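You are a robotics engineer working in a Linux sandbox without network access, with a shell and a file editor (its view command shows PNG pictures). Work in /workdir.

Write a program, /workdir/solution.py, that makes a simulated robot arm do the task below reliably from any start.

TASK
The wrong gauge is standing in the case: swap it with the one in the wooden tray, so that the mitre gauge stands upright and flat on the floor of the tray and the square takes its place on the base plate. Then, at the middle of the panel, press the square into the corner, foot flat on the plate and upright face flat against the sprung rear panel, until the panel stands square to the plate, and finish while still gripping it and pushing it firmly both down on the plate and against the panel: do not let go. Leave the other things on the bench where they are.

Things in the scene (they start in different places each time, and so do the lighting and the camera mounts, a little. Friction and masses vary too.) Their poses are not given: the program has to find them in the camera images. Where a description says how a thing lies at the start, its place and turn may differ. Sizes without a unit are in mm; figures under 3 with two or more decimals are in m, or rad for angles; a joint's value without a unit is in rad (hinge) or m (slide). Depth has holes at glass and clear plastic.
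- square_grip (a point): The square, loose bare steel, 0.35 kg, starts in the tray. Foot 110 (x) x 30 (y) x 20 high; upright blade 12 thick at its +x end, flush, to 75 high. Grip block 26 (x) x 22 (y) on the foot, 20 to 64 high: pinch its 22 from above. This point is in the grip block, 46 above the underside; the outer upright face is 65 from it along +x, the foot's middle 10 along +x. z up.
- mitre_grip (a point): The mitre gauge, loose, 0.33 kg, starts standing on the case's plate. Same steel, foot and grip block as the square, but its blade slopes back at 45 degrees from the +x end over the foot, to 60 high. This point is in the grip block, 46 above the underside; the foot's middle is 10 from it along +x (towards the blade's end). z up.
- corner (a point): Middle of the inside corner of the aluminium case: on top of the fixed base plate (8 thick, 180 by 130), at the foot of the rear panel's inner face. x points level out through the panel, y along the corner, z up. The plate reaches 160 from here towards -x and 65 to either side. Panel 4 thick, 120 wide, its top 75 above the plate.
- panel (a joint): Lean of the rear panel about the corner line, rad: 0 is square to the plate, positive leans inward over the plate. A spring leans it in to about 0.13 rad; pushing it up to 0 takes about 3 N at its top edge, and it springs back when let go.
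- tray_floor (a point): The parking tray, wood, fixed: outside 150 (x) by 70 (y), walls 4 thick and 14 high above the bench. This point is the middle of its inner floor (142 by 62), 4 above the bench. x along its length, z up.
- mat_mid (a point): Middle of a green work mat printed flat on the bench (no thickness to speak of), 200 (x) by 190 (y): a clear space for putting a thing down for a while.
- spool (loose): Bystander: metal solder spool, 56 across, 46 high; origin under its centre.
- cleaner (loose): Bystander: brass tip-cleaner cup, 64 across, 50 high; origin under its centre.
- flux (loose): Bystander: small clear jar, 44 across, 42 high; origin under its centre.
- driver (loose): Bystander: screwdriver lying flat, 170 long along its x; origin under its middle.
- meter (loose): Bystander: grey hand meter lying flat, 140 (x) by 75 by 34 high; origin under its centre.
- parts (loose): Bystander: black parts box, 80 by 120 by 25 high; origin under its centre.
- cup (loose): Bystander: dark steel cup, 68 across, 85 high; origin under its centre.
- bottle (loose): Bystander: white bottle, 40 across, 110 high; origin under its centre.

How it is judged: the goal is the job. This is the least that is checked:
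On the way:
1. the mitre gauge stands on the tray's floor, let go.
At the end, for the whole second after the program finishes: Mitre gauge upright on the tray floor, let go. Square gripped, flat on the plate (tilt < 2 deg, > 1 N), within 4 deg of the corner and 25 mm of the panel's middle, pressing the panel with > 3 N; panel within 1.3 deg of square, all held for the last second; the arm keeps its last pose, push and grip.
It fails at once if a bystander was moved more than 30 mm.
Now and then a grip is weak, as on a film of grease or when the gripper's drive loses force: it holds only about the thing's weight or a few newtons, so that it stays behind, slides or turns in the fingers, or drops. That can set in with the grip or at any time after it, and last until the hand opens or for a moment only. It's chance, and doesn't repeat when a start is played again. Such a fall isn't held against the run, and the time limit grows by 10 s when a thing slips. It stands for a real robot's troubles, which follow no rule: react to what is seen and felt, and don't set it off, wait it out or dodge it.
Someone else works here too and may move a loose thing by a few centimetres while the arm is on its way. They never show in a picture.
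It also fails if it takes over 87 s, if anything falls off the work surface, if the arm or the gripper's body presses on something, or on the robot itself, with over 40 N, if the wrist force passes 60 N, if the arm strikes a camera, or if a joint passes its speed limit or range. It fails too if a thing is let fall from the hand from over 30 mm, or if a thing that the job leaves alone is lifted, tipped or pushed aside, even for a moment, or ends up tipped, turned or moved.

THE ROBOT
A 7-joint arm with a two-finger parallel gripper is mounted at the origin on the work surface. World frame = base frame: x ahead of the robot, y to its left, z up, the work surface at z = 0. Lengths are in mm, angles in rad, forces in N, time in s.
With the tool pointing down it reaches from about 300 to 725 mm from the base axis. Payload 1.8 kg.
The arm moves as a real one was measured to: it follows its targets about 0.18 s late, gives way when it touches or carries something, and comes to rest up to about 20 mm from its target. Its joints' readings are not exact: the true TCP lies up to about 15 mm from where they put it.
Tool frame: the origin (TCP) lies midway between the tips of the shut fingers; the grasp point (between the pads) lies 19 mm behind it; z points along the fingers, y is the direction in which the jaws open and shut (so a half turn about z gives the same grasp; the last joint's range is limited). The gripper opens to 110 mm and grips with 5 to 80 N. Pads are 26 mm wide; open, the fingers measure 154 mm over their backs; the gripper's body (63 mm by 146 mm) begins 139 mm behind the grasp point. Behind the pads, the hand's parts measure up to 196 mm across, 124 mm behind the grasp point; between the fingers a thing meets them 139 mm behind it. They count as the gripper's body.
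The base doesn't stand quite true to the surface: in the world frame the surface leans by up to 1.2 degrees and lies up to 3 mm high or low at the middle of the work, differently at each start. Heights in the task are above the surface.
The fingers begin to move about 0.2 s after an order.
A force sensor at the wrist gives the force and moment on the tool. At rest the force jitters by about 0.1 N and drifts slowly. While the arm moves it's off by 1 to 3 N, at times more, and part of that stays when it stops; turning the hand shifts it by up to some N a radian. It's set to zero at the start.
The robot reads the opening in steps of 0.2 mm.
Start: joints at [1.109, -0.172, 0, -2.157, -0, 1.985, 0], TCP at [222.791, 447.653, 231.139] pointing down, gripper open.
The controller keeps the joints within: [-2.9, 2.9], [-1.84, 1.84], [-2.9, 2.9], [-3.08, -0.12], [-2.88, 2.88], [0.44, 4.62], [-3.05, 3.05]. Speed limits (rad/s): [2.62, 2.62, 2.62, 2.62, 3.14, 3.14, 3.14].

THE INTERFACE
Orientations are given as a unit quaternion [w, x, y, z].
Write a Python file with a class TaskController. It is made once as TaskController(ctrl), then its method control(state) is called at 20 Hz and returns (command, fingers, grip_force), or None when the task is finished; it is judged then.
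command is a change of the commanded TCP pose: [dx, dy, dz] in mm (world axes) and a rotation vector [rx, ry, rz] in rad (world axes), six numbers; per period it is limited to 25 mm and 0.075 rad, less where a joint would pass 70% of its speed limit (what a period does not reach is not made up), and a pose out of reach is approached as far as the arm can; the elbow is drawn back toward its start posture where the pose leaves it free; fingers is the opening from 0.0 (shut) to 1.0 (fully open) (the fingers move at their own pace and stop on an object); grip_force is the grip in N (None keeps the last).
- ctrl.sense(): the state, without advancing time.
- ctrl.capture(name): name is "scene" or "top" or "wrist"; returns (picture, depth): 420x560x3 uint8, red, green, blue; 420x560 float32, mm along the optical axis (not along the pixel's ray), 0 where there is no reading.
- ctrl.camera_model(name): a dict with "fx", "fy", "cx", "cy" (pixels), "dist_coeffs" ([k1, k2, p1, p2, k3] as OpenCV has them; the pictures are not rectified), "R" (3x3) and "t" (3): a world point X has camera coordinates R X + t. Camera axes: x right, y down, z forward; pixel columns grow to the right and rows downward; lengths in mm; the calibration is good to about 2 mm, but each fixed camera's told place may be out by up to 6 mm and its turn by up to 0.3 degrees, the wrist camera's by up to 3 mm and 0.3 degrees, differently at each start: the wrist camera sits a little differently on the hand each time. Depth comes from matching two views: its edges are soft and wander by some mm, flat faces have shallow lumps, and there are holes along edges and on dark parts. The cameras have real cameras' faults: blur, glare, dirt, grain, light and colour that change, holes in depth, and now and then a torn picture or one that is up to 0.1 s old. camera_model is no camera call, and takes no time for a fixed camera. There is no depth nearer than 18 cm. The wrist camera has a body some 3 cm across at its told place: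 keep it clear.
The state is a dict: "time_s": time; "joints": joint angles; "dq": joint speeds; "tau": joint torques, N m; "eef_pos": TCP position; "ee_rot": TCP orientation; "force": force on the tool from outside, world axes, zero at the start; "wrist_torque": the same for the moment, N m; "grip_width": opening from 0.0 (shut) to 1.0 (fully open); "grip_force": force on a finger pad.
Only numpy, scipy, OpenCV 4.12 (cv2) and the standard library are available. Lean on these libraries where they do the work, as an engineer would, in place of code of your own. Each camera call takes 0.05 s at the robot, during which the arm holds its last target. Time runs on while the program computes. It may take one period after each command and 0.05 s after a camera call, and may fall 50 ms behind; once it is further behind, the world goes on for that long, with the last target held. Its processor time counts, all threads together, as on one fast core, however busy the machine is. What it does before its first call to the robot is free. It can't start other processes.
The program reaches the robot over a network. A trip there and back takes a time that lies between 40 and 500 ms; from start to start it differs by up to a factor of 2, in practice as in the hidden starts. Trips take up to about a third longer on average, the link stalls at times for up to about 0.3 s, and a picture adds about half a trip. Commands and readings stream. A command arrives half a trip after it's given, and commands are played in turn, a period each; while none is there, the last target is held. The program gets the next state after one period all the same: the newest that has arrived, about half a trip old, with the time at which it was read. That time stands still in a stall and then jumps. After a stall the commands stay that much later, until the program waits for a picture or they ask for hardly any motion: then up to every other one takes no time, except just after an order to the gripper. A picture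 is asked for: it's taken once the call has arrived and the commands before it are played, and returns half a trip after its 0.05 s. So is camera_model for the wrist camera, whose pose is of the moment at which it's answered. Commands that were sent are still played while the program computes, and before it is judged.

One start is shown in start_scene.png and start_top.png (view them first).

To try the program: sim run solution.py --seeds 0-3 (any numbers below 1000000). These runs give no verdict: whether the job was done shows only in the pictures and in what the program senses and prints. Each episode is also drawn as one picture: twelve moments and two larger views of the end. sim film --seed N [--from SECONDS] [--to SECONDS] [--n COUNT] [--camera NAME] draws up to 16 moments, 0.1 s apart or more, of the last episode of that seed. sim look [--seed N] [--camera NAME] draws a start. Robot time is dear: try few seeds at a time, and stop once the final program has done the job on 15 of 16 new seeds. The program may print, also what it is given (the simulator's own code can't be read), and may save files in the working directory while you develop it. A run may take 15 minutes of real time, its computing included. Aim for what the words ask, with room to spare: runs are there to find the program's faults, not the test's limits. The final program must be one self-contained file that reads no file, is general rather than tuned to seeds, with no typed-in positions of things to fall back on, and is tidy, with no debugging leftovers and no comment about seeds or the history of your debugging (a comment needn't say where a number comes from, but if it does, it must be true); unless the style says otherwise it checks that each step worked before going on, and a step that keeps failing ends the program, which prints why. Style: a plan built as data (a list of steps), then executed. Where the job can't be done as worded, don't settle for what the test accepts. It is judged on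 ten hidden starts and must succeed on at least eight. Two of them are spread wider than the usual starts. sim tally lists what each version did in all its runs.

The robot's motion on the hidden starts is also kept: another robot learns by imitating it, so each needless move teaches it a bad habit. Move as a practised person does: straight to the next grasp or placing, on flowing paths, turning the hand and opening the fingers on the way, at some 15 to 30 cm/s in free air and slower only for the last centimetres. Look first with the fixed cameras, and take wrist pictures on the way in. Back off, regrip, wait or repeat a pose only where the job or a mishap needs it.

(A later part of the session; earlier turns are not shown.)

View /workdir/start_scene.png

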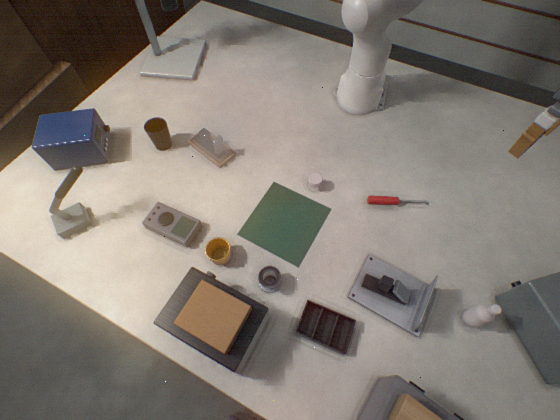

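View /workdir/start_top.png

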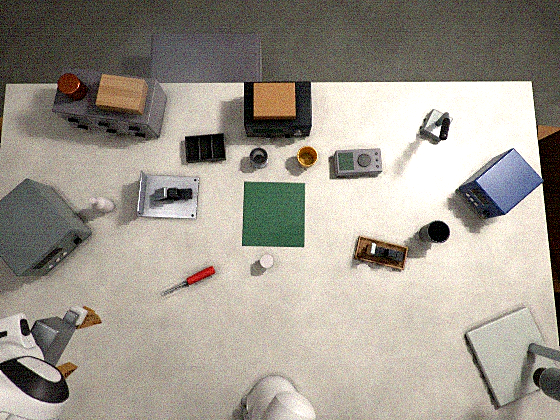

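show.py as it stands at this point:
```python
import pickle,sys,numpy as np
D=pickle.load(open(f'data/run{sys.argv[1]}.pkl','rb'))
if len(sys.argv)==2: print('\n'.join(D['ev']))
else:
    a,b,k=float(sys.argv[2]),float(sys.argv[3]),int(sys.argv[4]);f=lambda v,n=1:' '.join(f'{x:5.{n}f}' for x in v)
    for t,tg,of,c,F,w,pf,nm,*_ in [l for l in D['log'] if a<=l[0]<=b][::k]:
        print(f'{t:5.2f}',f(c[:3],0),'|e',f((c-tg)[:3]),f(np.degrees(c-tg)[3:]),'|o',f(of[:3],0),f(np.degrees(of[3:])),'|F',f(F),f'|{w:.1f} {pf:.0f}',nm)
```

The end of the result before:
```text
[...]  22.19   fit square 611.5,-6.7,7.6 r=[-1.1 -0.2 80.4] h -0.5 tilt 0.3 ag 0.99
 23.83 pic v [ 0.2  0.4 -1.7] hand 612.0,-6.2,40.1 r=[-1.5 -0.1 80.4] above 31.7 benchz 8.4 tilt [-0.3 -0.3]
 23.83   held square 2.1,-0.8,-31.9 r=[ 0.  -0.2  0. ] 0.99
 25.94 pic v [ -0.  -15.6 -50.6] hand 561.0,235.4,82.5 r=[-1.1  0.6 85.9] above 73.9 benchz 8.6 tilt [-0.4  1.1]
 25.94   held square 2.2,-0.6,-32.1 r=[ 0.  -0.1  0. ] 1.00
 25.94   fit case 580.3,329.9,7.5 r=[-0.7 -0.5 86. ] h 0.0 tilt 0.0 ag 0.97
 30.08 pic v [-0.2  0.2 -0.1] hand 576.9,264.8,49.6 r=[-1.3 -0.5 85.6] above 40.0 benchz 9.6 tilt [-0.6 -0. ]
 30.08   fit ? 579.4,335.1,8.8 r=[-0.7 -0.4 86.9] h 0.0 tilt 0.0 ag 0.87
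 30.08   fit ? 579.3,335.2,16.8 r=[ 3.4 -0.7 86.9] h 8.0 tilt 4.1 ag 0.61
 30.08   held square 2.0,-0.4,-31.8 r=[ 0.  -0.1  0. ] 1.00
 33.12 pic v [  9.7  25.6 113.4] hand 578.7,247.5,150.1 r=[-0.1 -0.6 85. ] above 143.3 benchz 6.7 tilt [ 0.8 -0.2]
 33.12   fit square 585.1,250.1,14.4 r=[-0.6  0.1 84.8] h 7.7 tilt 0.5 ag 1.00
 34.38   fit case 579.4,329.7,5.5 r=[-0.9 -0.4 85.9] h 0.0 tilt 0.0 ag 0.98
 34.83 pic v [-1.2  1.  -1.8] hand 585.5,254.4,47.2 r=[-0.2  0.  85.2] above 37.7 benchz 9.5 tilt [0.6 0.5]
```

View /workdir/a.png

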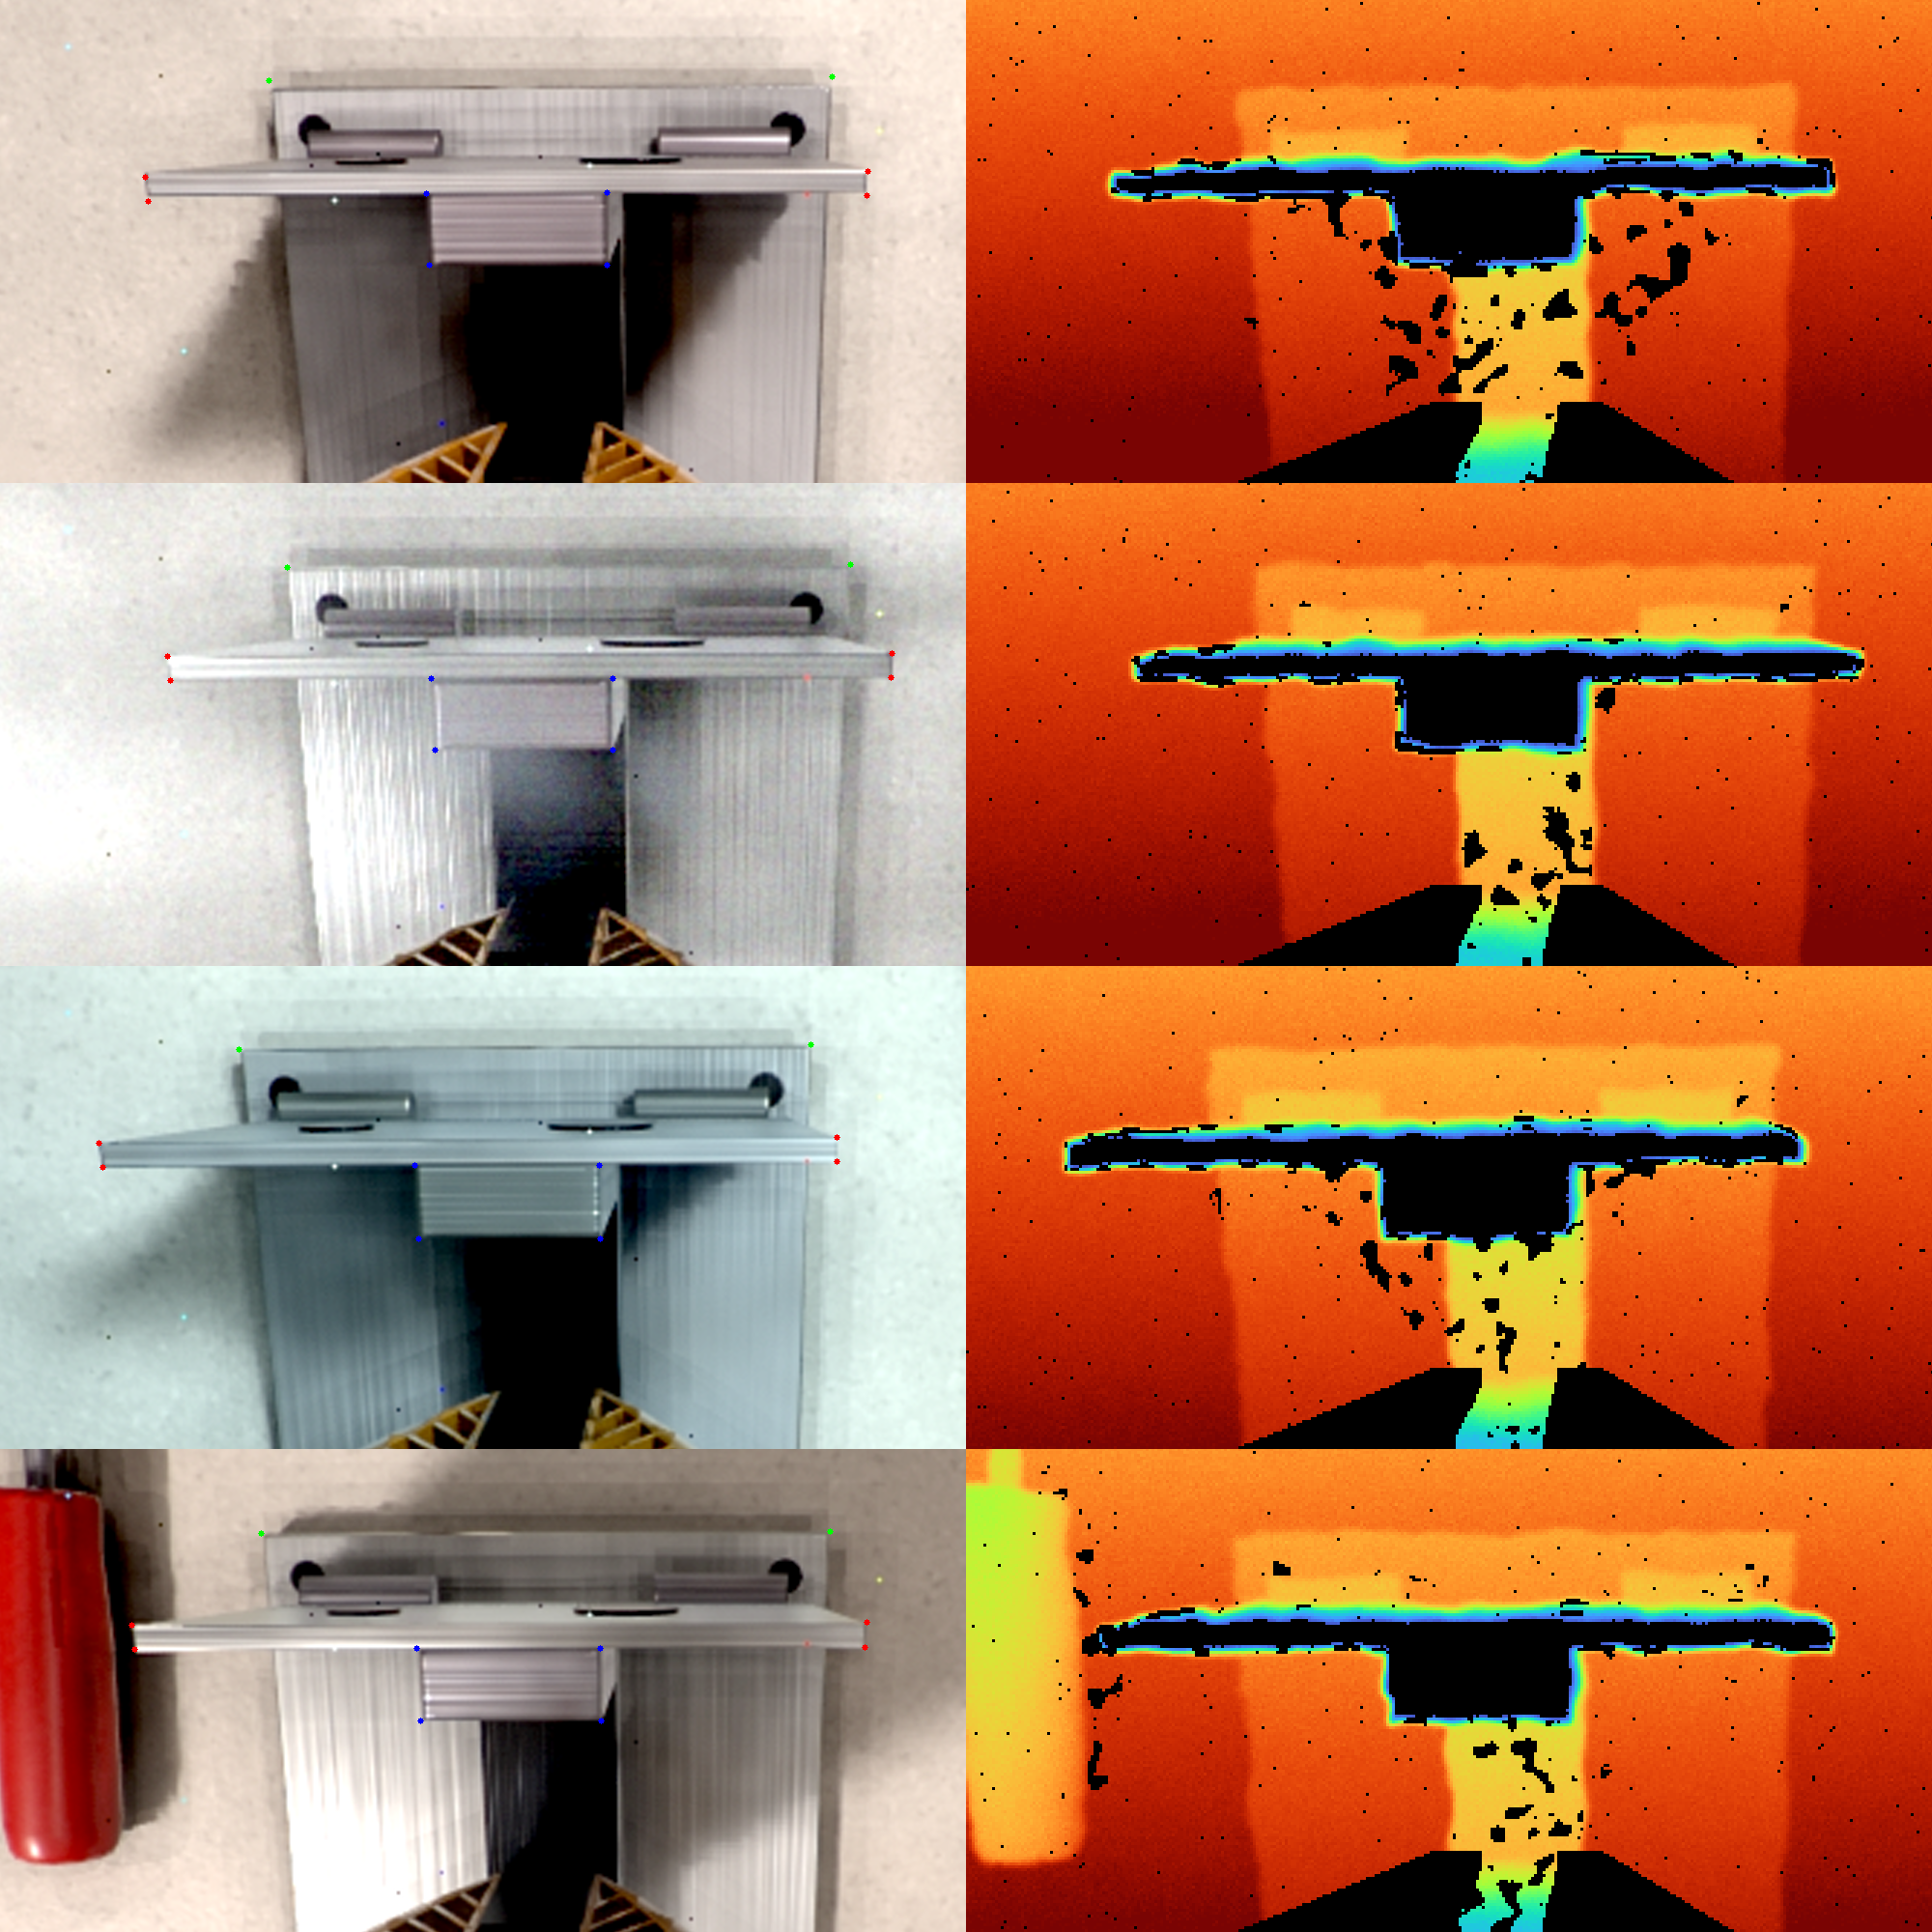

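```bash
cd /workdir; python3 show.py 3 | tail -32;  python3 show.py 3 70.5 76 4; echo; python3 show.py 3 50 53.5 3
```

```bash
cd /workdir; python3 show.py 4 | awk '$1>20 && $1<42'; python3 show.py 4 24 35.5 5; echo; python3 show.py 5 | awk '$1>11 && $1<20'; python3 show.py 5 13.5 17.5 2;  python3 show.py 8 | awk '$1>52 && $1<60'; python3 show.py 8 54 56 2
```

```text
 47.12 pic v [ 0.7  1.2 -0.2] hand 596.7,-355.5,41.8 r=[-0.9 -1.3 92.4] above 38.5 benchz 3.3 tilt [ 0.6 -0.2]
 47.12   held square -2.0,-0.3,-30.5 r=[-0.   0.3  0. ] 0.99
 47.12   fit case 595.1,-277.0,1.2 r=[-1.5 -1.1 93.3] h 0.0 tilt 0.0 ag 0.96
 48.40 pic v [ -17.5   -0.2 -127.6] hand 592.9,-357.7,88.2 r=[-1.  -0.2 91.8] above 86.0 benchz 2.2 tilt [0.6 0.9]
 48.40   held square -2.6,-0.1,-30.4 r=[-0.  1.  0.] 0.99
 48.40   fit case 595.0,-277.8,0.0 r=[-1.6 -1.1 93. ] h -0.0 tilt 0.0 ag 0.97
 55.37 pic v [-14.  -13.4 103.7] hand 595.9,-373.0,140.9 r=[-1.3 -0.9 93. ] above 139.6 benchz 1.3 tilt [ 0.4 -0. ]
 55.37   fit square 597.5,-381.3,9.3 r=[-1.2 -0.4 93.4] h 7.8 tilt 0.6 ag 1.00
 56.62   fit case 594.6,-278.0,-1.4 r=[-1.6 -0.9 92.9] h 0.0 tilt 0.0 ag 0.98
 57.07 pic v [ 0.8 -0.7 -0. ] hand 597.9,-379.5,42.5 r=[-1.4 -1.  93.4] above 39.1 benchz 3.4 tilt [ 0.1 -0. ]
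 57.07   held square -0.1,0.1,-31.3 r=[ 0.  -0.4  0. ] 0.99
 57.07   fit case 594.5,-277.3,0.6 r=[-1.5 -1.  93.2] h -0.0 tilt 0.0 ag 0.97
 57.86 pic v [ 10.7  22.3 107.1] hand 601.9,-374.7,81.8 r=[-1.8 -1.8 93.8] above 78.2 benchz 3.5 tilt [-0.3 -0.8]
 57.86   held square -0.4,0.1,-31.4 r=[ 0. -0.  0.] 0.99
 57.86   fit case 594.9,-276.5,0.7 r=[-1.6 -1.1 93.3] h 0.0 tilt 0.0 ag 0.97
 62.97 pic v [ 0.  -1.2 -1.7] hand 601.9,-339.5,42.5 r=[-2.1 -1.3 93. ] above 39.5 benchz 3.0 tilt [-0.8 -0.3]
 62.97   fit ? 595.3,-272.1,1.3 r=[-1.3 -1.  93.8] h 0.0 tilt 0.0 ag 0.86
 62.97   fit ? 595.2,-271.9,9.3 r=[ 2.7 -0.8 93.8] h 8.0 tilt 4.0 ag 0.52
 62.97   held square -0.2,0.0,-31.1 r=[ 0.  -0.3  0. ] 0.99
 66.10 pic v [  1.6  19.9 116.5] hand 598.8,-362.4,137.2 r=[-0.9 -1.1 92.7] above 136.3 benchz 0.9 tilt [ 0.7 -0.2]
 66.10   fit square 596.7,-356.3,8.6 r=[-1.2 -1.1 91.4] h 7.9 tilt 0.4 ag 1.00
 68.20   fit case 594.6,-277.5,-1.5 r=[-1.6 -1.  93.1] h 0.0 tilt 0.0 ag 0.98
 68.86 pic v [ 0.8 -0.9 -0.3] hand 596.4,-355.5,41.3 r=[-1.6 -1.  91.4] above 38.0 benchz 3.4 tilt [-0.1  0. ]
 68.86   held square 0.5,0.2,-30.1 r=[ 0.  -0.3 -0. ] 0.98
 68.86   fit case 595.2,-276.8,1.3 r=[-1.5 -1.1 93.2] h -0.0 tilt 0.0 ag 0.96
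 70.16 pic v [ -12.4   -0.6 -127.9] hand 594.6,-360.9,85.0 r=[-1.6 -0.  91.5] above 84.9 benchz 0.1 tilt [-0.  1.]
 70.16   held square 0.4,0.3,-30.3 r=[ 0.  -0.5  0. ] 0.99
 70.16   fit case 595.1,-277.8,-2.2 r=[-1.6 -1.  93.1] h -0.0 tilt 0.0 ag 0.97
 75.78 pic v [-0.1 -0.7 -1.3] hand 600.4,-338.9,44.2 r=[-2.3 -1.2 93. ] above 41.1 benchz 3.0 tilt [-1.  -0.2]
 75.78   fit ? 595.7,-271.3,1.3 r=[-1.3 -1.1 93.1] h 0.0 tilt 0.0 ag 0.82
 75.78   fit ? 595.5,-271.1,9.3 r=[ 2.  -0.9 93.2] h 8.0 tilt 3.4 ag 0.47
 75.78   held square -0.3,0.2,-31.3 r=[0.  0.7 0. ] 0.99
70.50   596  -364    70 |e  -2.8   1.8  20.1   0.3   0.9  -1.1 |o     3   -10    11  -1.3  -0.9   1.0 |F   0.2   0.0  -4.5 |19.4 50 set_down/follow
70.71   600  -366    63 |e   0.6  -0.6  20.3  -0.1   0.2  -0.5 |o     2    -9    11  -1.2  -0.8   1.1 |F  -0.2   0.4  -3.7 |19.4 50 set_down/glide
70.91   599  -366    47 |e  -0.7  -0.6   8.6  -0.1   0.2  -0.2 |o     3    -9    11  -1.2  -0.9   1.1 |F  -0.1  -0.2  -2.3 |19.4 50 set_down/glide
71.10   599  -367    45 |e  -0.4  -6.2   9.2  -0.2   0.2  -0.1 |o     3    -8    11  -1.1  -1.0   1.2 |F   0.0   1.1   0.9 |19.4 50 press/glide
71.31   599  -367    45 |e   0.2 -15.1   9.4  -0.2   0.2  -0.0 |o     3    -8    11  -1.0  -1.0   1.1 |F  -0.9   0.2   1.7 |19.4 50 press/glide
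71.51   599  -367    45 |e   0.9 -23.7   9.7  -0.3   0.0  -0.0 |o     3    -8    11  -0.9  -1.0   1.2 |F  -1.9  -2.0   3.0 |19.4 50 press/glide
71.71   599  -365    46 |e   1.8 -31.5  10.9  -0.7  -0.3   0.3 |o     3    -8    11  -0.6  -0.8   1.0 |F  -1.0  -4.1   2.6 |19.4 50 press/glide
71.79   600  -364    46 |e   2.7 -33.3  11.3  -0.8  -0.5   0.5 |o     3    -8    11  -0.3  -0.7   0.8 |F  -0.6  -3.9   1.7 |19.4 50 press/press_with/glide
72.11   602  -353    46 |e   5.2 -26.2  11.9  -0.7  -0.5   1.4 |o     3    -8    11   0.2  -0.5   0.2 |F  -0.1  -3.4   1.8 |19.4 50 press/press_with/glide
72.31   602  -352    46 |e   5.4 -30.2  12.4  -0.7  -0.5   1.4 |o     3    -8    11   0.6  -0.3  -0.5 |F   0.1  -4.2   2.3 |19.4 50 press/press_with/glide
72.50   602  -352    46 |e   5.6 -34.5  12.4  -0.7  -0.4   1.0 |o     3    -8    11   0.9  -0.1  -0.7 |F  -0.5  -4.9   3.0 |19.4 50 press/press_with/glide
72.71   601  -350    46 |e   5.9 -37.3  12.3  -0.6  -0.4   0.6 |o     3    -8    11   1.3   0.1  -0.9 |F  -0.6  -5.1   3.0 |19.4 50 press/press_with/glide
72.91   601  -347    45 |e   6.7 -38.6  12.2  -0.5  -0.3   0.4 |o     3    -8    11   1.5   0.2  -1.0 |F  -0.8  -5.9   2.9 |19.4 50 press/press_with/glide
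73.11   601  -345    45 |e   7.0 -40.1  12.2  -0.4  -0.3   0.2 |o     3    -8    11   1.8   0.3  -1.0 |F  -0.4  -6.3   2.8 |19.4 50 press/press_with/glide
73.31   601  -342    45 |e   7.3 -40.8  12.2  -0.3  -0.2   0.1 |o     3    -8    11   2.0   0.4  -1.1 |F  -0.2  -6.7   2.5 |19.4 50 press/press_with/glide
73.51   601  -340    45 |e   7.4 -42.1  12.6  -0.3  -0.1   0.0 |o     3    -8    11   2.2   0.4  -1.1 |F   0.2  -7.0   2.5 |19.4 50 press/press_with/glide
73.71   601  -339    45 |e   7.5 -44.2  13.0  -0.3  -0.1  -0.0 |o     3    -8    11   2.4   0.5  -1.1 |F   0.3  -8.1   2.5 |19.4 50 press/press_with/glide
73.91   601  -339    45 |e   7.5 -46.2  14.7  -0.3  -0.1  -0.0 |o     3    -8    11   2.5   0.5  -1.0 |F   0.5  -9.0   2.1 |19.4 50 press/press_with/glide
74.10   601  -339    45 |e   7.5 -47.7  19.4  -0.3  -0.1  -0.0 |o     3    -8    11   2.6   0.6  -1.0 |F   0.6  -9.8   2.3 |19.4 50 press/press_with/glide
74.31   600  -339    45 |e   7.2 -48.9  23.3  -0.2  -0.1  -0.1 |o     3    -8    11   2.8   0.6  -1.0 |F   1.1 -10.5   3.7 |19.4 50 press/press_with/glide
74.50   600  -339    45 |e   6.9 -49.7  26.4  -0.3  -0.1  -0.1 |o     3    -8    11   2.9   0.7  -1.0 |F   0.8 -11.9   5.1 |19.4 50 press/press_with/glide
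74.70   601  -339    45 |e   6.9 -49.8  28.6  -0.3  -0.2  -0.1 |o     3    -8    11   3.0   0.7  -1.0 |F   0.4 -12.7   6.7 |19.4 50 press/press_with/glide
74.91   600  -339    45 |e   7.0 -49.7  30.2  -0.3  -0.2  -0.1 |o     3    -8    11   3.1   0.8  -0.9 |F   0.3 -12.8   7.3 |19.4 50 press/press_with/glide
75.10   600  -339    45 |e   7.1 -49.6  31.7  -0.3  -0.2  -0.1 |o     3    -8    11   3.2   0.9  -0.9 |F   0.5 -12.8   7.6 |19.4 50 press/press_with/glide
75.31   600  -339    45 |e   7.0 -49.5  33.1  -0.3  -0.2  -0.1 |o     3    -8    11   3.3   1.0  -0.9 |F   0.7 -12.7   7.7 |19.4 50 press/press_with/glide
75.51   600  -339    45 |e   6.8 -49.4  34.4  -0.3  -0.2  -0.1 |o     3    -8    11   3.4   1.0  -0.9 |F   0.9 -12.7   8.1 |19.4 50 press/press_with/glide
75.88   600  -339    44 |e   6.7 -49.6  34.3  -0.3  -0.2  -0.1 |o     3    -8    11   3.6   1.1  -0.8 |F   1.1 -12.9   9.0 |19.4 50 confirm/hold/glide

50.01   596  -367    42 |e  -1.6 -17.6  14.0  -0.6   0.5   0.1 |o     9    -4    12   0.2  -2.1   0.7 |F  -3.9  -0.2   5.1 |19.4 50 press/glide
50.16   596  -367    42 |e  -1.2 -24.2  14.2  -0.6   0.4   0.1 |o     9    -4    12   0.4  -2.2   0.7 |F  -4.1  -2.1   5.5 |19.4 50 press/glide
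50.30   597  -367    42 |e  -0.9 -30.7  14.3  -0.8   0.1   0.1 |o     9    -4    12   0.7  -2.2   0.7 |F  -4.0  -3.7   4.7 |19.4 50 press/glide
50.45   598  -365    42 |e   1.0 -35.5  14.4  -0.9  -0.4   0.3 |o     9    -4    12   1.0  -2.0   0.6 |F  -2.6  -5.2   4.4 |19.4 50 press/glide
50.61   601  -360    42 |e   4.7 -35.0  14.1  -0.8  -0.8   0.6 |o     9    -4    12   1.4  -1.6   0.3 |F  -1.8  -4.2   4.9 |19.4 50 press/press_with/glide
50.75   603  -355    42 |e   7.3 -33.2  14.1  -0.6  -0.9   0.9 |o     9    -4    12   1.6  -1.4   0.0 |F  -1.2  -4.6   3.7 |19.4 50 press/press_with/glide
50.91   604  -350    42 |e   9.2 -32.2  14.0  -0.4  -0.9   1.1 |o     9    -4    12   1.7  -1.1  -0.3 |F  -1.2  -4.5   3.6 |19.4 50 press/press_with/glide
51.06   604  -348    42 |e  10.3 -33.3  14.0  -0.3  -1.0   1.1 |o     9    -4    12   1.9  -0.8  -0.6 |F  -0.8  -5.1   3.6 |19.4 50 press/press_with/glide
51.20   604  -346    42 |e  11.2 -35.1  13.9  -0.2  -0.9   1.0 |o     9    -4    12   2.1  -0.5  -0.9 |F  -1.0  -5.8   3.7 |19.4 50 press/press_with/glide
51.35   604  -344    42 |e  12.2 -36.3  13.9  -0.2  -0.9   0.8 |o     9    -4    12   2.2  -0.3  -1.0 |F  -1.2  -6.2   3.8 |19.4 50 press/press_with/glide
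51.51   605  -343    42 |e  13.0 -37.3  13.9  -0.2  -0.8   0.5 |o     9    -4    12   2.3   0.0  -1.1 |F  -1.1  -6.6   3.3 |19.4 50 press/press_with/glide
51.66   605  -341    42 |e  14.0 -38.2  14.0  -0.1  -0.8   0.3 |o     9    -4    12   2.4   0.3  -1.2 |F  -1.5  -7.1   3.4 |19.4 50 press/press_with/glide
51.81   605  -339    42 |e  14.7 -38.7  13.9  -0.1  -0.7   0.2 |o     9    -4    12   2.5   0.5  -1.2 |F  -0.9  -7.6   3.8 |19.4 50 press/press_with/glide
51.96   604  -337    41 |e  15.2 -38.9  13.7   0.0  -0.5   0.1 |o     9    -4    12   2.5   0.6  -1.2 |F  -0.7  -7.7   3.2 |19.4 50 press/press_with/glide
52.11   604  -334    41 |e  15.7 -38.8  13.2   0.1  -0.4  -0.0 |o     9    -4    12   2.5   0.7  -1.2 |F  -0.8  -7.5   2.7 |19.2 50 press/press_with/glide
52.26   604  -332    40 |e  16.2 -38.8  13.0   0.1  -0.3  -0.1 |o     9    -4    12   2.6   0.8  -1.2 |F  -0.2  -7.5   2.3 |18.9 50 press/press_with/glide
52.41   604  -330    39 |e  12.4 -34.9  11.5  -2.9  -2.0   1.7 |o     6    -8    12  -0.9  -1.0   0.8 |F  -0.7  -7.4   2.1 |18.7 50 recover/follow
52.56   604  -328    39 |e  11.7 -23.1   9.7  -2.3  -1.7   1.5 |o     6    -8    12  -0.9  -1.0   0.8 |F  -0.4  -6.9   2.2 |18.4 50 recover/follow
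52.71   604  -328    39 |e  10.9 -13.3   8.3  -1.8  -1.6   1.2 |o     6    -8    12  -0.9  -1.0   0.8 |F   0.9  -5.3   1.7 |18.4 50 recover/follow
52.86   604  -328    39 |e  10.2  -3.6   6.9  -1.3  -1.4   0.9 |o     6    -8    12  -0.9  -1.0   0.8 |F   2.0  -3.0   1.2 |18.4 50 recover/follow
53.00   604  -329    39 |e   9.5   6.1   5.6  -0.9  -1.3   0.6 |o     6    -8    12  -0.9  -1.0   0.8 |F   2.1  -0.5   0.2 |18.4 50 recover/follow
53.16   603  -331    39 |e   7.7  13.7   4.3  -0.4  -1.1   0.2 |o     6    -8    12  -0.9  -1.0   0.8 |F   2.0  -0.2  -2.0 |18.4 50 recover/follow
53.31   600  -337    39 |e   4.2  18.1   2.9  -0.0  -0.9  -0.4 |o     6    -8    12  -0.9  -1.0   0.8 |F   1.1   1.4  -2.5 |18.4 50 recover/follow
53.45   598  -343    39 |e   1.5  21.8   1.5   0.4  -0.7  -0.6 |o     6    -8    12  -0.9  -1.0   0.8 |F   0.4   0.9  -2.7 |18.4 50 recover/follow
```

```text
 20.62 pic v [ -3.5  -3.9 -61. ] hand 577.5,4.2,120.6 r=[ 0.1  1.8 70.8] above 115.8 benchz 4.9 tilt [1.8 1.8]
 20.62   fit square 581.8,1.2,4.3 r=[-1.2 -0.2 69.9] h -0.6 tilt 0.5 ag 1.00
 22.27 pic v [-0.3  1.  -1.6] hand 582.8,2.1,38.3 r=[-1.7  0.  69.9] above 32.8 benchz 5.5 tilt [-0.2 -0. ]
 22.27   held square 1.2,0.3,-33.4 r=[ 0.  -0.8  0. ] 0.99
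 24.51 pic v [  5.5 -15.3 -60.5] hand 512.6,282.8,78.4 r=[-2.4  0.7 75.9] above 73.5 benchz 4.9 tilt [-1.4  1.3]
 24.51   held square 0.5,0.1,-33.4 r=[ 0.   0.2 -0. ] 0.98
 24.51   fit case 545.2,377.2,3.6 r=[-1.  -0.7 76. ] h -0.0 tilt 0.0 ag 0.97
 30.48 pic v [ 18.5  26.1 123.5] hand 532.9,294.7,147.1 r=[-0.9 -0.9 75.1] above 144.7 benchz 2.4 tilt [ 0.1 -0.3]
 30.48   fit square 533.6,291.4,10.0 r=[-0.7 -0.6 74.2] h 7.6 tilt 0.4 ag 1.00
 31.73   fit case 544.4,377.1,1.0 r=[-1.  -0.6 76.2] h -0.0 tilt 0.0 ag 0.98
 32.17 pic v [ 0.  -0.4 -1. ] hand 534.0,292.9,43.0 r=[-0.8 -0.3 74.6] above 37.7 benchz 5.3 tilt [0.4 0.2]
 32.17   held square 0.2,-0.0,-30.3 r=[ 0.  -0.3  0. ] 0.99
 32.17   fit case 544.0,378.2,3.6 r=[-1.2 -0.5 76.2] h -0.0 tilt 0.0 ag 0.96
 32.96 pic v [-19.6   3.3 105.9] hand 529.2,293.6,83.2 r=[-0.6 -0.7 74.9] above 78.7 benchz 4.5 tilt [ 0.4 -0.1]
 32.96   held square -10.6,-0.0,-36.3 r=[-0.  13.9 -0. ] 0.69
 32.96   held square -10.8,0.1,-36.3 r=[-0.  14.1  0. ] 0.69
 32.96   held square -15.6,-0.1,-32.5 r=[-0.  18.6 -0. ] 0.98
 32.96   fit case 544.0,378.8,3.2 r=[-1.  -0.6 76.2] h -0.0 tilt 0.0 ag 0.97
 37.50 pic v [ 1.9  8.1 22.9] hand 510.2,292.2,135.1 r=[ 1.   0.5 76.7] above 147.4 benchz -12.3 tilt [3.6 0.1]
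 37.50   fit square 519.6,287.7,-4.5 r=[-2.3  0.6 76.7] h 7.8 tilt 0.4 ag 1.00
 39.10   fit case 546.7,377.5,-16.6 r=[-2.6  0.4 75.9] h 0.0 tilt 0.0 ag 0.98
 39.62 pic v [-0.9 -1.3 -1.7] hand 521.8,290.0,28.1 r=[-2.8  0.5 76.8] above 22.9 benchz 5.2 tilt [-1.7  1. ]
 39.62   held square -2.0,0.9,-15.6 r=[ 0.  -2.4  0. ] 0.99
 39.62   fit case 544.3,378.5,3.7 r=[-1.1 -0.5 76.2] h -0.0 tilt 0.0 ag 0.96
 40.53 pic v [-8.   6.1 75.7] hand 520.1,292.9,69.0 r=[-2.7 -0.3 76.3] above 68.3 benchz 0.7 tilt [-1.7  0.1]
 40.53   held square -2.4,0.8,-15.9 r=[ 0.  -0.9  0. ] 0.98
 40.53   fit case 544.2,378.3,-0.7 r=[-1.  -0.5 76.2] h -0.0 tilt 0.0 ag 0.97
24.02   520   258    98 |e  -3.1 -33.4   9.4   0.0  -0.0  -0.6 |o     2    -7     8  -1.1  -0.6  -0.8 |F   0.3   1.8  -3.6 |19.4 50 set_down/travel/follow
24.27   511   286    93 |e -11.5  -4.9  14.1  -0.1   0.1   0.1 |o     6    -6     8  -1.1  -0.5  -0.9 |F  -0.8   1.1  -4.4 |19.4 50 set_down/travel/glide
24.66   517   281    74 |e  -6.4  -9.7   7.2  -1.4   1.3  -0.4 |o    11     0    11  -0.6  -1.3  -0.6 |F   0.0   0.0  -4.6 |19.4 50 set_down/follow
24.91   524   287    72 |e   0.8  -3.7  20.6  -0.9   0.3  -0.3 |o    11     2    12  -0.5  -1.3  -0.5 |F  -0.3  -0.4  -3.7 |19.4 50 set_down/glide
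25.16   527   291    57 |e   4.1   0.4  11.1  -0.6  -0.0  -0.1 |o     8     1    12  -0.2  -1.2  -0.5 |F   0.2   0.1  -4.4 |19.4 50 set_down/glide
25.41   527   290    48 |e   3.6  -0.9   8.1  -0.7   0.0  -0.2 |o     7     2    12   0.1  -1.3  -0.4 |F  -0.1   0.1  -4.4 |19.4 50 set_down/glide
25.65   527   289    46 |e   2.8  -6.0   9.4  -0.7  -0.2  -0.2 |o     6     3    12   0.4  -1.1  -0.3 |F  -1.4  -1.3   1.2 |19.4 50 press/glide
25.90   527   290    46 |e  -0.0 -16.8   9.5  -0.8  -0.2  -0.2 |o     6     3    12   0.8  -1.0  -0.2 |F  -1.3  -3.2   3.7 |19.4 50 press/glide
26.16   527   292    46 |e  -2.7 -25.1   9.8  -0.6  -0.4  -0.1 |o     6     3    12   1.1  -0.8  -0.2 |F   0.4  -1.6  -0.5 |19.4 50 press/glide
26.41   527   303    46 |e  -5.2 -24.0  10.6  -0.1  -0.6   0.2 |o     6     3    12   1.3  -0.6  -0.3 |F  -0.9  -2.7  -0.3 |19.4 50 press/press_with/glide
26.66   529   311    46 |e  -3.5 -21.8  10.9   0.2  -0.7   0.5 |o     6     3    12   1.4  -0.3  -0.5 |F  -1.8  -4.5   1.9 |19.4 50 press/press_with/glide
26.90   530   314    46 |e  -3.3 -24.8  10.5   0.1  -0.3   0.4 |o     6     3    12   1.5  -0.2  -0.7 |F  -2.6  -5.4   2.4 |19.4 50 press/press_with/glide
27.16   531   316    46 |e  -3.2 -27.4   9.8  -0.2   0.1   0.4 |o     6     3    12   1.7  -0.2  -0.9 |F  -2.8  -6.8   2.7 |19.4 50 press/press_with/glide
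27.41   531   318    46 |e  -3.0 -29.2   8.9  -0.2   0.1   0.4 |o     6     3    12   1.9  -0.3  -1.1 |F  -2.5  -7.5   2.0 |19.4 50 press/press_with/glide
27.66   532   321    45 |e   0.4 -29.5   8.4  -2.3  -0.7   1.0 |o     9     1    12  -0.3  -1.2  -0.5 |F  -2.6  -7.9   1.9 |19.2 50 recover/follow
27.90   532   321    45 |e   1.3 -14.0   7.0  -1.7  -0.4   0.7 |o     9     1    12  -0.3  -1.2  -0.5 |F  -2.8  -8.7   2.2 |19.2 50 recover/follow
28.16   532   321    45 |e   2.6   2.2   5.5  -1.0  -0.1   0.4 |o     9     1    12  -0.3  -1.2  -0.5 |F  -4.6  -5.3   3.2 |19.2 50 recover/follow
28.41   532   320    45 |e   3.9  18.2   4.0  -0.2   0.2   0.1 |o     9     1    12  -0.3  -1.2  -0.5 |F  -3.7   0.0   1.5 |19.2 50 recover/follow
28.66   533   314    45 |e   6.5  24.8   2.9   0.3   0.3  -0.5 |o     9     1    12  -0.3  -1.2  -0.5 |F  -1.4   1.3   0.0 |19.2 50 recover/follow
28.90   536   303    45 |e   8.9  13.2   2.0   0.1  -0.1  -1.3 |o     9     1    12  -0.3  -1.2  -0.5 |F   0.2   1.5  -1.7 |19.2 50 recover/let_go/glide
29.16   535   298    45 |e   8.6   8.8  -2.4   0.0  -0.2  -1.6 |o     9     1    12  -0.3  -1.2  -0.5 |F   0.3   1.1  -2.5 |19.2 50 recover/let_go/hold/glide
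29.40   538   298    50 |e  10.8   8.5   1.9   0.2  -0.6  -1.7 |o     1    -5    11  -0.4  -0.9   0.8 |F   0.1  -0.3   0.2 |70.7 0 recover/hold/glide
29.66   535   294    54 |e   8.0   4.7 -12.9   0.1  -0.7  -0.8 |o    -2    -6     7  -0.5  -0.5   0.9 |F   0.5  -0.1  -0.3 |75.9 0 pick/approach/travel/follow
29.91   531   291    60 |e  -0.2  -3.0 -55.2  -0.4  -1.1   0.2 |o    -4    -7     6  -0.5  -0.3   1.1 |F   0.2  -0.2  -0.9 |75.9 0 pick/approach/travel/follow
30.16   527   288   102 |e  -9.5 -13.7 -34.1  -1.5  -1.8   1.0 |o    -3    -6     6  -0.4  -0.1   1.1 |F  -1.1  -0.3   0.4 |75.9 0 pick/approach/travel/follow
30.58   532   295   143 |e  -5.2  -5.9  18.3  -0.6  -1.1   0.5 |o    -1    -3     2  -0.1   0.5   0.9 |F   0.2  -0.0   0.4 |75.9 0 pick/follow
30.82   529   293   129 |e  -4.6  -0.3  35.8  -0.4   1.1   0.6 |o     4     2     1   0.5   0.5   0.8 |F  -0.5  -0.3   1.0 |75.9 0 pick/follow
31.08   535   296   102 |e   2.3   3.4  41.5  -0.1   0.8   0.6 |o     4     2     1   0.7   0.4   0.6 |F   0.8   0.4  -0.4 |75.9 0 pick/follow
31.33   535   295    66 |e   2.3   2.7  17.1   0.0   0.6   0.5 |o     3     1     1   0.6   0.2   0.4 |F   0.2  -0.4   0.3 |75.9 0 pick/follow
31.58   534   294    48 |e   0.7   1.5   6.0   0.0   0.6   0.5 |o     2     0     2   0.6  -0.2   0.2 |F  -0.2  -0.6  -0.5 |75.9 0 pick/hold/glide
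31.83   534   293    44 |e   0.7   1.2   1.9   0.2   0.3   0.5 |o     2    -0     2   0.6  -0.3   0.0 |F   0.1  -0.1   0.1 |75.9 0 pick/hold/glide
32.21   534   293    43 |e   0.7   0.9  -2.1   0.3   0.2   0.5 |o     2    -0     2   0.4  -0.4  -0.2 |F  -0.2  -0.1   0.6 |19.7 50 set_down/travel/follow
32.46   534   293    43 |e   2.8   1.0 -33.5   0.4   0.2   0.1 |o     2    -1     1   0.3  -0.5  -0.4 |F   0.5   0.2  -3.4 |19.7 50 set_down/travel/follow
32.72   534   293    58 |e  10.3   1.1 -30.3   0.8  -0.1  -1.4 |o     1    -2     1   0.1  -0.5  -0.6 |F   0.7   0.1  -4.9 |19.4 50 set_down/travel/follow
33.16   523   293    79 |e  -0.1   1.0  -5.3  -2.0   0.9  -1.0 |o     0    -3     4  -0.3  -0.6  -0.0 |F   0.3   0.5  -4.9 |19.4 50 set_down/follow
33.41   522   292    74 |e  -1.3  -1.8  -6.7  -8.9   2.4  -0.8 |o     2    -2    10  -0.4  -0.8   0.3 |F  -0.1   0.4  -4.6 |19.4 50 set_down/follow
33.66   529   295    74 |e   5.1  -0.7  -2.9  -9.6   2.4  -0.5 |o    -2    -4    15  -0.6  -0.7   0.5 |F   0.3   0.3  -3.7 |19.4 50 set_down/follow
33.84   527   292    76 |e   4.0  -4.0  20.2  -5.6   1.8  -0.3 |o    -3    -2    16  -0.7  -0.9   0.6 |F   1.0   0.2  -4.3 |19.4 50 set_down/follow
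34.16   518   289    66 |e  -5.4  -7.8  16.2  -2.0   0.6  -0.0 |o    -1     1    16   0.1  -1.1   0.6 |F  -0.6  -1.0  -5.4 |19.4 50 set_down/glide
34.41   514   291    61 |e  -9.9  -5.3  16.7  -1.8   0.5   0.1 |o     5     4    16   1.1  -1.4   0.6 |F  -0.7  -0.5  -4.7 |19.4 50 set_down/glide
34.66   515   295    56 |e  -8.6  -1.7  17.8  -0.7   0.1   0.1 |o     8     4    16   1.3  -1.5   0.5 |F   0.1  -0.5  -4.2 |19.4 50 set_down/glide
34.91   518   294    52 |e -15.4  -4.6  16.7  -0.8   0.1   0.2 |o     0     2    16   0.4  -1.2   0.6 |F  -2.4  -1.4  -0.4 |19.4 50 recover/follow
35.16   518   294    51 |e  -4.1  -1.7   6.9   0.1   0.1   0.2 |o     0     2    16   0.4  -1.2   0.6 |F  -2.8  -1.9   2.0 |19.4 50 recover/follow
35.41   518   294    51 |e   0.3  -0.5   3.1   0.3   0.1   0.1 |o     0     2    16   0.4  -1.2   0.6 |F  -3.2  -3.0   3.1 |19.4 50 recover/hold/glide

 12.71 pic v [  3.8  10.8 -33.5] hand 402.9,-248.0,118.4 r=[ 1.   0.4 79.8] above 123.0 benchz -4.6 tilt [1.5 0.6]
 12.71   fit mitre 410.5,-255.5,3.4 r=[-1.1  0.2 80. ] h 7.9 tilt 0.7 ag 1.00
 13.90   fit case 437.5,-172.2,-5.1 r=[-0.5 -0.2 82.8] h 0.0 tilt 0.0 ag 0.98
 14.36 pic v [ 0.5  0.4 -0.4] hand 410.5,-256.5,36.3 r=[-0.6 -0.  80.1] above 39.6 benchz -3.3 tilt [-0.3  0.2]
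 14.36   held mitre 2.9,-0.8,-31.6 r=[ 0.  -0.3  0. ] 0.99
 14.36   fit case 437.6,-170.5,-3.6 r=[-0.3 -0.2 83.1] h -0.0 tilt 0.0 ag 0.97
 15.94 pic v [-32.7 -22.5 -17.6] hand 408.2,-250.4,130.6 r=[ 0.5 -0.6 79.9] above 135.5 benchz -4.9 tilt [ 0.9 -0.6]
 15.94   fit mitre 409.9,-255.8,3.0 r=[-0.9  0.3 79.7] h 7.9 tilt 0.6 ag 0.98
 17.20   fit case 437.1,-172.7,-5.4 r=[-0.4 -0.  82.8] h -0.0 tilt 0.0 ag 0.98
 17.65 pic v [-0.8  0.7 -1.5] hand 411.0,-255.9,37.8 r=[-0.2  0.1 79.8] above 41.2 benchz -3.4 tilt [0.1 0.3]
 17.65   held mitre 1.9,-0.7,-33.2 r=[ 0.   0.3 -0. ] 0.99
 17.65   fit case 437.7,-170.7,-3.7 r=[-0.3 -0.2 83.2] h 0.0 tilt 0.0 ag 0.96
13.51   407  -256    55 |e  -2.9  -1.2  15.3  -0.5   0.5   0.3 |o     2    -4    -1  -0.3  -0.4   0.9 |F  -0.0  -0.7  -0.5 |75.9 0 pick/follow
13.60   407  -257    47 |e  -3.7  -1.6  10.6  -0.5   0.8   0.3 |o     3    -4    -1  -0.2  -0.6   0.9 |F  -0.2   0.4  -0.5 |75.9 0 pick/follow
13.70   407  -257    42 |e  -3.4  -1.9   6.3  -0.5   0.9   0.3 |o     4    -3    -0  -0.1  -0.8   0.8 |F   0.0  -0.1  -0.8 |75.9 0 pick/hold/glide
13.81   408  -257    39 |e  -2.4  -2.1   3.5  -0.4   0.7   0.3 |o     4    -3    -0  -0.0  -1.0   0.7 |F   0.3  -0.4  -0.2 |75.9 0 pick/hold/glide
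13.90   409  -257    37 |e  -1.3  -2.0   1.9  -0.3   0.5   0.2 |o     4    -2     0  -0.0  -1.0   0.7 |F   0.2   0.0  -0.2 |75.9 0 pick/hold/glide
13.99   410  -257    36 |e  -0.6  -1.7   1.1  -0.2   0.4   0.1 |o     4    -2     0  -0.0  -1.0   0.7 |F   0.0  -0.2   0.1 |75.9 0 pick/hold/glide
14.11   410  -257    36 |e  -0.0  -1.3   0.9  -0.1   0.2   0.1 |o     4    -2     0  -0.0  -1.0   0.7 |F  -0.2  -0.1   0.1 |56.2 0 pick/hold/glide
14.36   410  -256    36 |e   0.1  -1.3  -0.0  -0.1   0.2   0.1 |o     4    -2    -0   0.0  -1.1   0.7 |F  -0.9   0.5  -1.7 |19.9 50 set_down/travel/follow
14.45   410  -256    36 |e   0.1  -1.3  -6.3  -0.1   0.2   0.1 |o     4    -1    -0   0.0  -1.1   0.7 |F  -1.3   0.4   2.0 |20.7 24 set_down/travel/follow
14.56   410  -256    36 |e   0.1  -1.2 -19.1  -0.1   0.2   0.1 |o     4    -1    -1   0.0  -1.1   0.7 |F  -1.2   0.3   2.3 |20.7 23 set_down/travel/follow
14.66   411  -257    36 |e   0.2  -1.3 -38.0  -0.1   0.1   0.1 |o     4    -1    -1   0.0  -1.2   0.6 |F  -0.9   0.0  -2.5 |20.7 23 set_down/travel/follow
14.75   411  -256    38 |e   0.4  -1.3 -60.9  -0.1   0.1   0.0 |o     4    -1    -1   0.1  -1.2   0.6 |F  -0.5  -0.1  -3.4 |20.7 23 set_down/travel/follow
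14.86   411  -256    46 |e  -0.1  -1.9 -72.8   0.1  -0.0   0.1 |o     4    -1    -1   0.0  -1.1   0.6 |F  -0.1  -0.9  -4.3 |20.2 23 set_down/travel/follow
14.95   411  -254    61 |e  -2.0  -6.6 -70.1   0.4   0.0   0.2 |o     4    -1    -0  -0.0  -1.1   0.6 |F  -0.1  -0.3  -4.5 |18.9 23 set_down/travel/follow
15.06   413  -253    88 |e  -0.8  -8.7 -48.0   0.6  -0.3   0.3 |o     4    -1    -1  -0.1  -1.1   0.6 |F   0.1   1.0  -0.7 |3.5 0 recover/brake
15.16   417  -252   115 |e   3.1  -7.3 -21.1   0.6  -1.0   0.5 |o     3    -1    -1  -0.1  -1.1   0.6 |F  -0.1  -0.7   1.7 |0.5 0 recover/hold/glide
15.25   420  -248   133 |e   5.8  -4.0  -3.1   0.4  -1.6   1.0 |o     3    -1    -1  -0.2  -0.9   0.5 |F  -0.9  -0.4   2.9 |0.5 0 recover/hold/glide
15.26   420  -248   134 |e   6.4  -1.5  -3.6   0.1  -1.7   1.0 |o     3    -1    -1  -0.2  -0.8   0.5 |F  -0.9  -0.1   2.4 |0.5 0 pick/approach/travel/follow
15.44   422  -244   140 |e   9.0   8.4   0.6  -0.8  -2.1   1.4 |o     0    -1    -2  -0.2  -0.2  -0.0 |F   0.1   0.1   0.1 |14.7 0 pick/approach/travel/follow
15.55   420  -243   138 |e   7.6  11.7   4.0  -1.0  -1.9   1.3 |o    -1    -2    -2  -0.4   0.2  -0.5 |F  -0.2   0.1  -0.4 |56.0 0 pick/approach/travel/follow
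15.65   419  -243   136 |e   6.3  11.7   9.4  -0.9  -1.8   1.2 |o    -1    -3    -2  -0.5   0.3  -0.7 |F   0.6  -0.3  -0.0 |73.7 0 pick/approach/travel/follow
16.00   406  -251   128 |e  -5.9   3.7   4.2  -0.1  -0.4  -0.3 |o     1    -4    -2  -0.3   0.5  -0.6 |F  -0.3  -0.9  -0.0 |75.9 0 pick/follow
16.09   405  -251   124 |e  -6.8   3.9   9.7   0.4   0.1  -0.3 |o     3    -5    -1  -0.4   0.5  -0.4 |F   0.0  -0.3   0.1 |75.9 0 pick/follow
16.20   405  -251   121 |e  -5.8   3.9  20.7   1.0   0.4  -0.1 |o     5    -6     1  -0.4   0.3  -0.4 |F  -0.1  -0.3  -0.2 |75.9 0 pick/follow
16.30   406  -251   119 |e  -4.4   3.8  31.9   1.3   0.6  -0.0 |o     6    -7     2  -0.5   0.2  -0.3 |F   0.5  -0.5   0.8 |75.9 0 pick/follow
16.40   408  -252   114 |e  -1.5   2.8  40.7   1.3   0.5   0.1 |o     6    -7     2  -0.5   0.2  -0.3 |F  -0.2  -0.7   0.7 |75.9 0 pick/follow
16.49   412  -254   106 |e   2.2   1.1  46.8   1.0   0.3   0.2 |o     5    -7     2  -0.6   0.2  -0.3 |F   0.4   0.2   1.1 |75.9 0 pick/follow
16.59   415  -256    94 |e   4.8  -0.4  43.9   0.7   0.1   0.3 |o     4    -6     2  -0.7   0.2  -0.4 |F   0.6   0.1  -0.7 |75.9 0 pick/follow
16.70   415  -257    78 |e   5.0  -1.0  32.4   0.6   0.1   0.3 |o     4    -6     2  -0.7   0.2  -0.4 |F   0.3  -0.5   0.1 |75.9 0 pick/follow
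16.79   414  -257    65 |e   3.8  -1.1  22.9   0.5   0.3   0.3 |o     3    -6     2  -0.8   0.1  -0.5 |F  -0.9  -0.2   0.3 |75.9 0 pick/follow
16.88   412  -256    54 |e   2.2  -0.8  15.9   0.5   0.5   0.3 |o     3    -6     2  -0.9   0.1  -0.5 |F   0.3  -0.1  -1.2 |75.9 0 pick/follow
16.99   411  -256    46 |e   1.1  -0.6  10.8   0.5   0.6   0.3 |o     3    -6     3  -1.0  -0.1  -0.5 |F   0.5   0.1   0.0 |75.9 0 pick/follow
17.10   411  -256    42 |e   1.1  -0.7   7.2   0.5   0.5   0.3 |o     3    -6     3  -1.1  -0.2  -0.6 |F   0.3  -0.3  -0.1 |75.9 0 pick/hold/glide
17.20   411  -256    40 |e   1.4  -0.8   5.3   0.4   0.4   0.2 |o     3    -6     3  -1.1  -0.3  -0.6 |F   0.3  -0.3  -0.2 |75.9 0 pick/hold/glide
17.30   411  -256    39 |e   1.4  -0.7   4.0   0.3   0.2   0.2 |o     3    -6     3  -1.1  -0.3  -0.6 |F   0.1  -0.2   0.5 |75.9 0 pick/hold/glide
17.40   411  -256    38 |e   1.3  -0.6   3.2   0.2   0.1   0.1 |o     3    -6     3  -1.1  -0.3  -0.6 |F  -0.3  -0.1   0.2 |56.2 0 pick/hold/glide
 52.62 pic v [  2.4   5.8 140.2] hand 527.3,141.8,145.5 r=[ -1.   -1.1 100.6] above 145.4 benchz 0.0 tilt [ 0.2 -0.3]
 52.62   fit square 528.2,141.6,7.6 r=[ -1.1  -1.1 100.4] h 7.6 tilt 0.2 ag 0.99
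 53.86   fit case 510.4,227.5,-2.0 r=[ -1.2  -0.9 100.2] h -0.0 tilt 0.0 ag 0.98
 54.33 pic v [ 1.8 -0.6 -1.1] hand 527.8,145.0,41.1 r=[ -0.8  -0.7 100.8] above 36.6 benchz 4.5 tilt [0.1 0.1]
 54.33   held square -2.1,0.7,-28.9 r=[-0. -0.  0.] 0.99
 54.33   fit case 510.7,228.5,2.8 r=[ -1.   -0.8 100.3] h -0.0 tilt 0.0 ag 0.96
 55.14 pic v [  6.5   0.4 108.5] hand 530.3,144.8,85.0 r=[ -0.5  -1.8 100.7] above 80.5 benchz 4.5 tilt [ 0.5 -0.8]
 55.14   held square -4.7,2.2,-65.4 r=[-0.   2.6  0. ] 0.80
 55.14   held square -4.4,2.2,-65.8 r=[0.  2.3 0. ] 0.82
 55.14   held square -18.8,2.0,-50.0 r=[ 0.  16.6  0. ] 0.51
 55.14   held square -18.9,2.1,-51.3 r=[-0.  16.6  0. ] 0.51
 55.14   held square -10.9,2.1,-60.7 r=[-0.   7.7  0. ] 0.70
 55.14   held square -26.1,1.9,-40.6 r=[ 0.  25.8  0. ] 0.36
 55.14   held square -27.5,2.2,-42.6 r=[-0.  27.7  0. ] 0.41
 55.14   held square -2.8,2.2,-67.2 r=[0.  0.7 0. ] 0.83
 55.14   fit case 511.2,228.1,2.7 r=[ -1.   -1.  100.4] h 0.0 tilt 0.0 ag 0.97
 56.37 pic v [21.3 -8.8 94. ] hand 533.3,139.1,136.6 r=[-0.9 -0.6 99.9] above 133.7 benchz 2.9 tilt [0.4 0.2]
 56.37   fit square 527.4,140.4,10.1 r=[ -0.9  -0.8 100.7] h 7.3 tilt 0.4 ag 0.99
 58.52   fit case 510.9,226.3,0.5 r=[-1.3 -0.9 99.9] h -0.0 tilt 0.0 ag 0.98
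 59.33 pic v [-1.2 -0.6  0.6] hand 531.0,143.3,42.2 r=[ -0.9  -1.7 101.3] above 37.6 benchz 4.6 tilt [ 0.  -0.8]
 59.33   held square -0.2,1.1,-29.5 r=[0.  0.2 0. ] 0.99
 59.33   fit case 510.7,228.7,2.8 r=[ -1.   -0.9 100.4] h 0.0 tilt 0.0 ag 0.96
54.01   527   145    42 |e  -0.5   3.0   2.1   0.3   0.3   0.4 |o     3     1     2   0.5  -0.6   0.4 |F   0.5  -0.2  -0.3 |74.4 0 pick/hold/glide
54.10   527   145    41 |e  -0.4   2.8   1.7   0.3   0.2   0.4 |o     3     1     2   0.5  -0.6   0.4 |F   0.5  -0.2  -0.1 |47.0 0 pick/hold/glide
54.38   528   145    41 |e   0.1   2.7  -1.6   0.3   0.1   0.4 |o     3    -0     1   0.4  -0.7   0.2 |F   0.6   0.2   0.0 |20.9 17 set_down/travel/follow
54.48   528   145    41 |e   0.1   2.7 -10.9   0.3   0.1   0.4 |o     3    -1     1   0.3  -0.7   0.0 |F   0.3   0.2   0.3 |21.2 15 set_down/travel/follow
54.58   528   145    41 |e   0.2   2.6 -26.1   0.3   0.1   0.4 |o     3    -1     0   0.2  -0.7  -0.0 |F   0.4   0.3   0.1 |21.2 15 set_down/travel/follow
54.68   528   145    42 |e   0.8   2.5 -38.2   0.3   0.1   0.5 |o     3    -2     0   0.2  -0.7  -0.1 |F  -0.4  -0.2  -2.5 |21.2 15 set_down/travel/follow
54.78   529   145    46 |e   1.8   2.1 -40.4   0.3  -0.1   0.5 |o     2    -2    -0   0.1  -0.7  -0.1 |F   0.2   0.2  -2.8 |20.9 15 set_down/travel/follow
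54.88   529   145    57 |e   2.2   1.5 -28.9   0.3  -0.2   0.5 |o     2    -3    -1  -0.0  -0.6  -0.2 |F   0.2   0.2  -1.2 |20.7 15 set_down/travel/follow
55.14   530   145    85 |e   4.0   1.5   0.7   0.4  -1.0   0.4 |o     2    -3    -1  -0.1  -0.5  -0.2 |F   0.6   0.2  -0.4 |1.0 0 set_down/follow
55.35   529   144    84 |e   3.2   1.1  -0.4   0.4  -0.8   0.4 |o     0    -3    -1  -0.3  -0.2  -0.4 |F   0.4  -0.2   0.3 |0.5 0 recover/hold/glide
55.45   529   144    83 |e   2.9   1.0  -1.0   0.4  -0.8   0.4 |o    -0    -4    -1  -0.4   0.0  -0.5 |F   0.3  -0.3   0.0 |0.5 0 recover/hold/glide
55.55   529   144    83 |e   2.4   0.9  -4.0   0.4  -0.8   0.4 |o    -1    -4    -0  -0.4   0.1  -0.6 |F   0.7  -0.3  -0.1 |0.5 0 pick/approach/travel/follow
55.64   528   144    83 |e   1.0   0.7 -12.7   0.2  -0.7   0.4 |o    -1    -4     0  -0.4   0.2  -0.6 |F   0.5  -0.4   0.4 |17.4 0 pick/approach/travel/follow
55.75   526   143    82 |e  -1.2   0.6 -27.0   0.1  -0.6   0.3 |o    -0    -4     1  -0.5   0.2  -0.7 |F   0.8  -0.3   0.2 |59.2 0 pick/approach/travel/follow
55.86   525   143    83 |e  -4.0   0.6 -40.5  -0.2  -0.6   0.2 |o     0    -4     1  -0.5   0.1  -0.8 |F   0.1   0.2  -0.8 |74.2 0 pick/approach/travel/follow
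55.95   525   142    89 |e  -5.3   0.5 -43.3  -0.5  -0.4   0.1 |o     1    -3     1  -0.5   0.0  -0.9 |F  -0.1  -0.4  -1.1 |75.7 0 pick/approach/travel/follow
```

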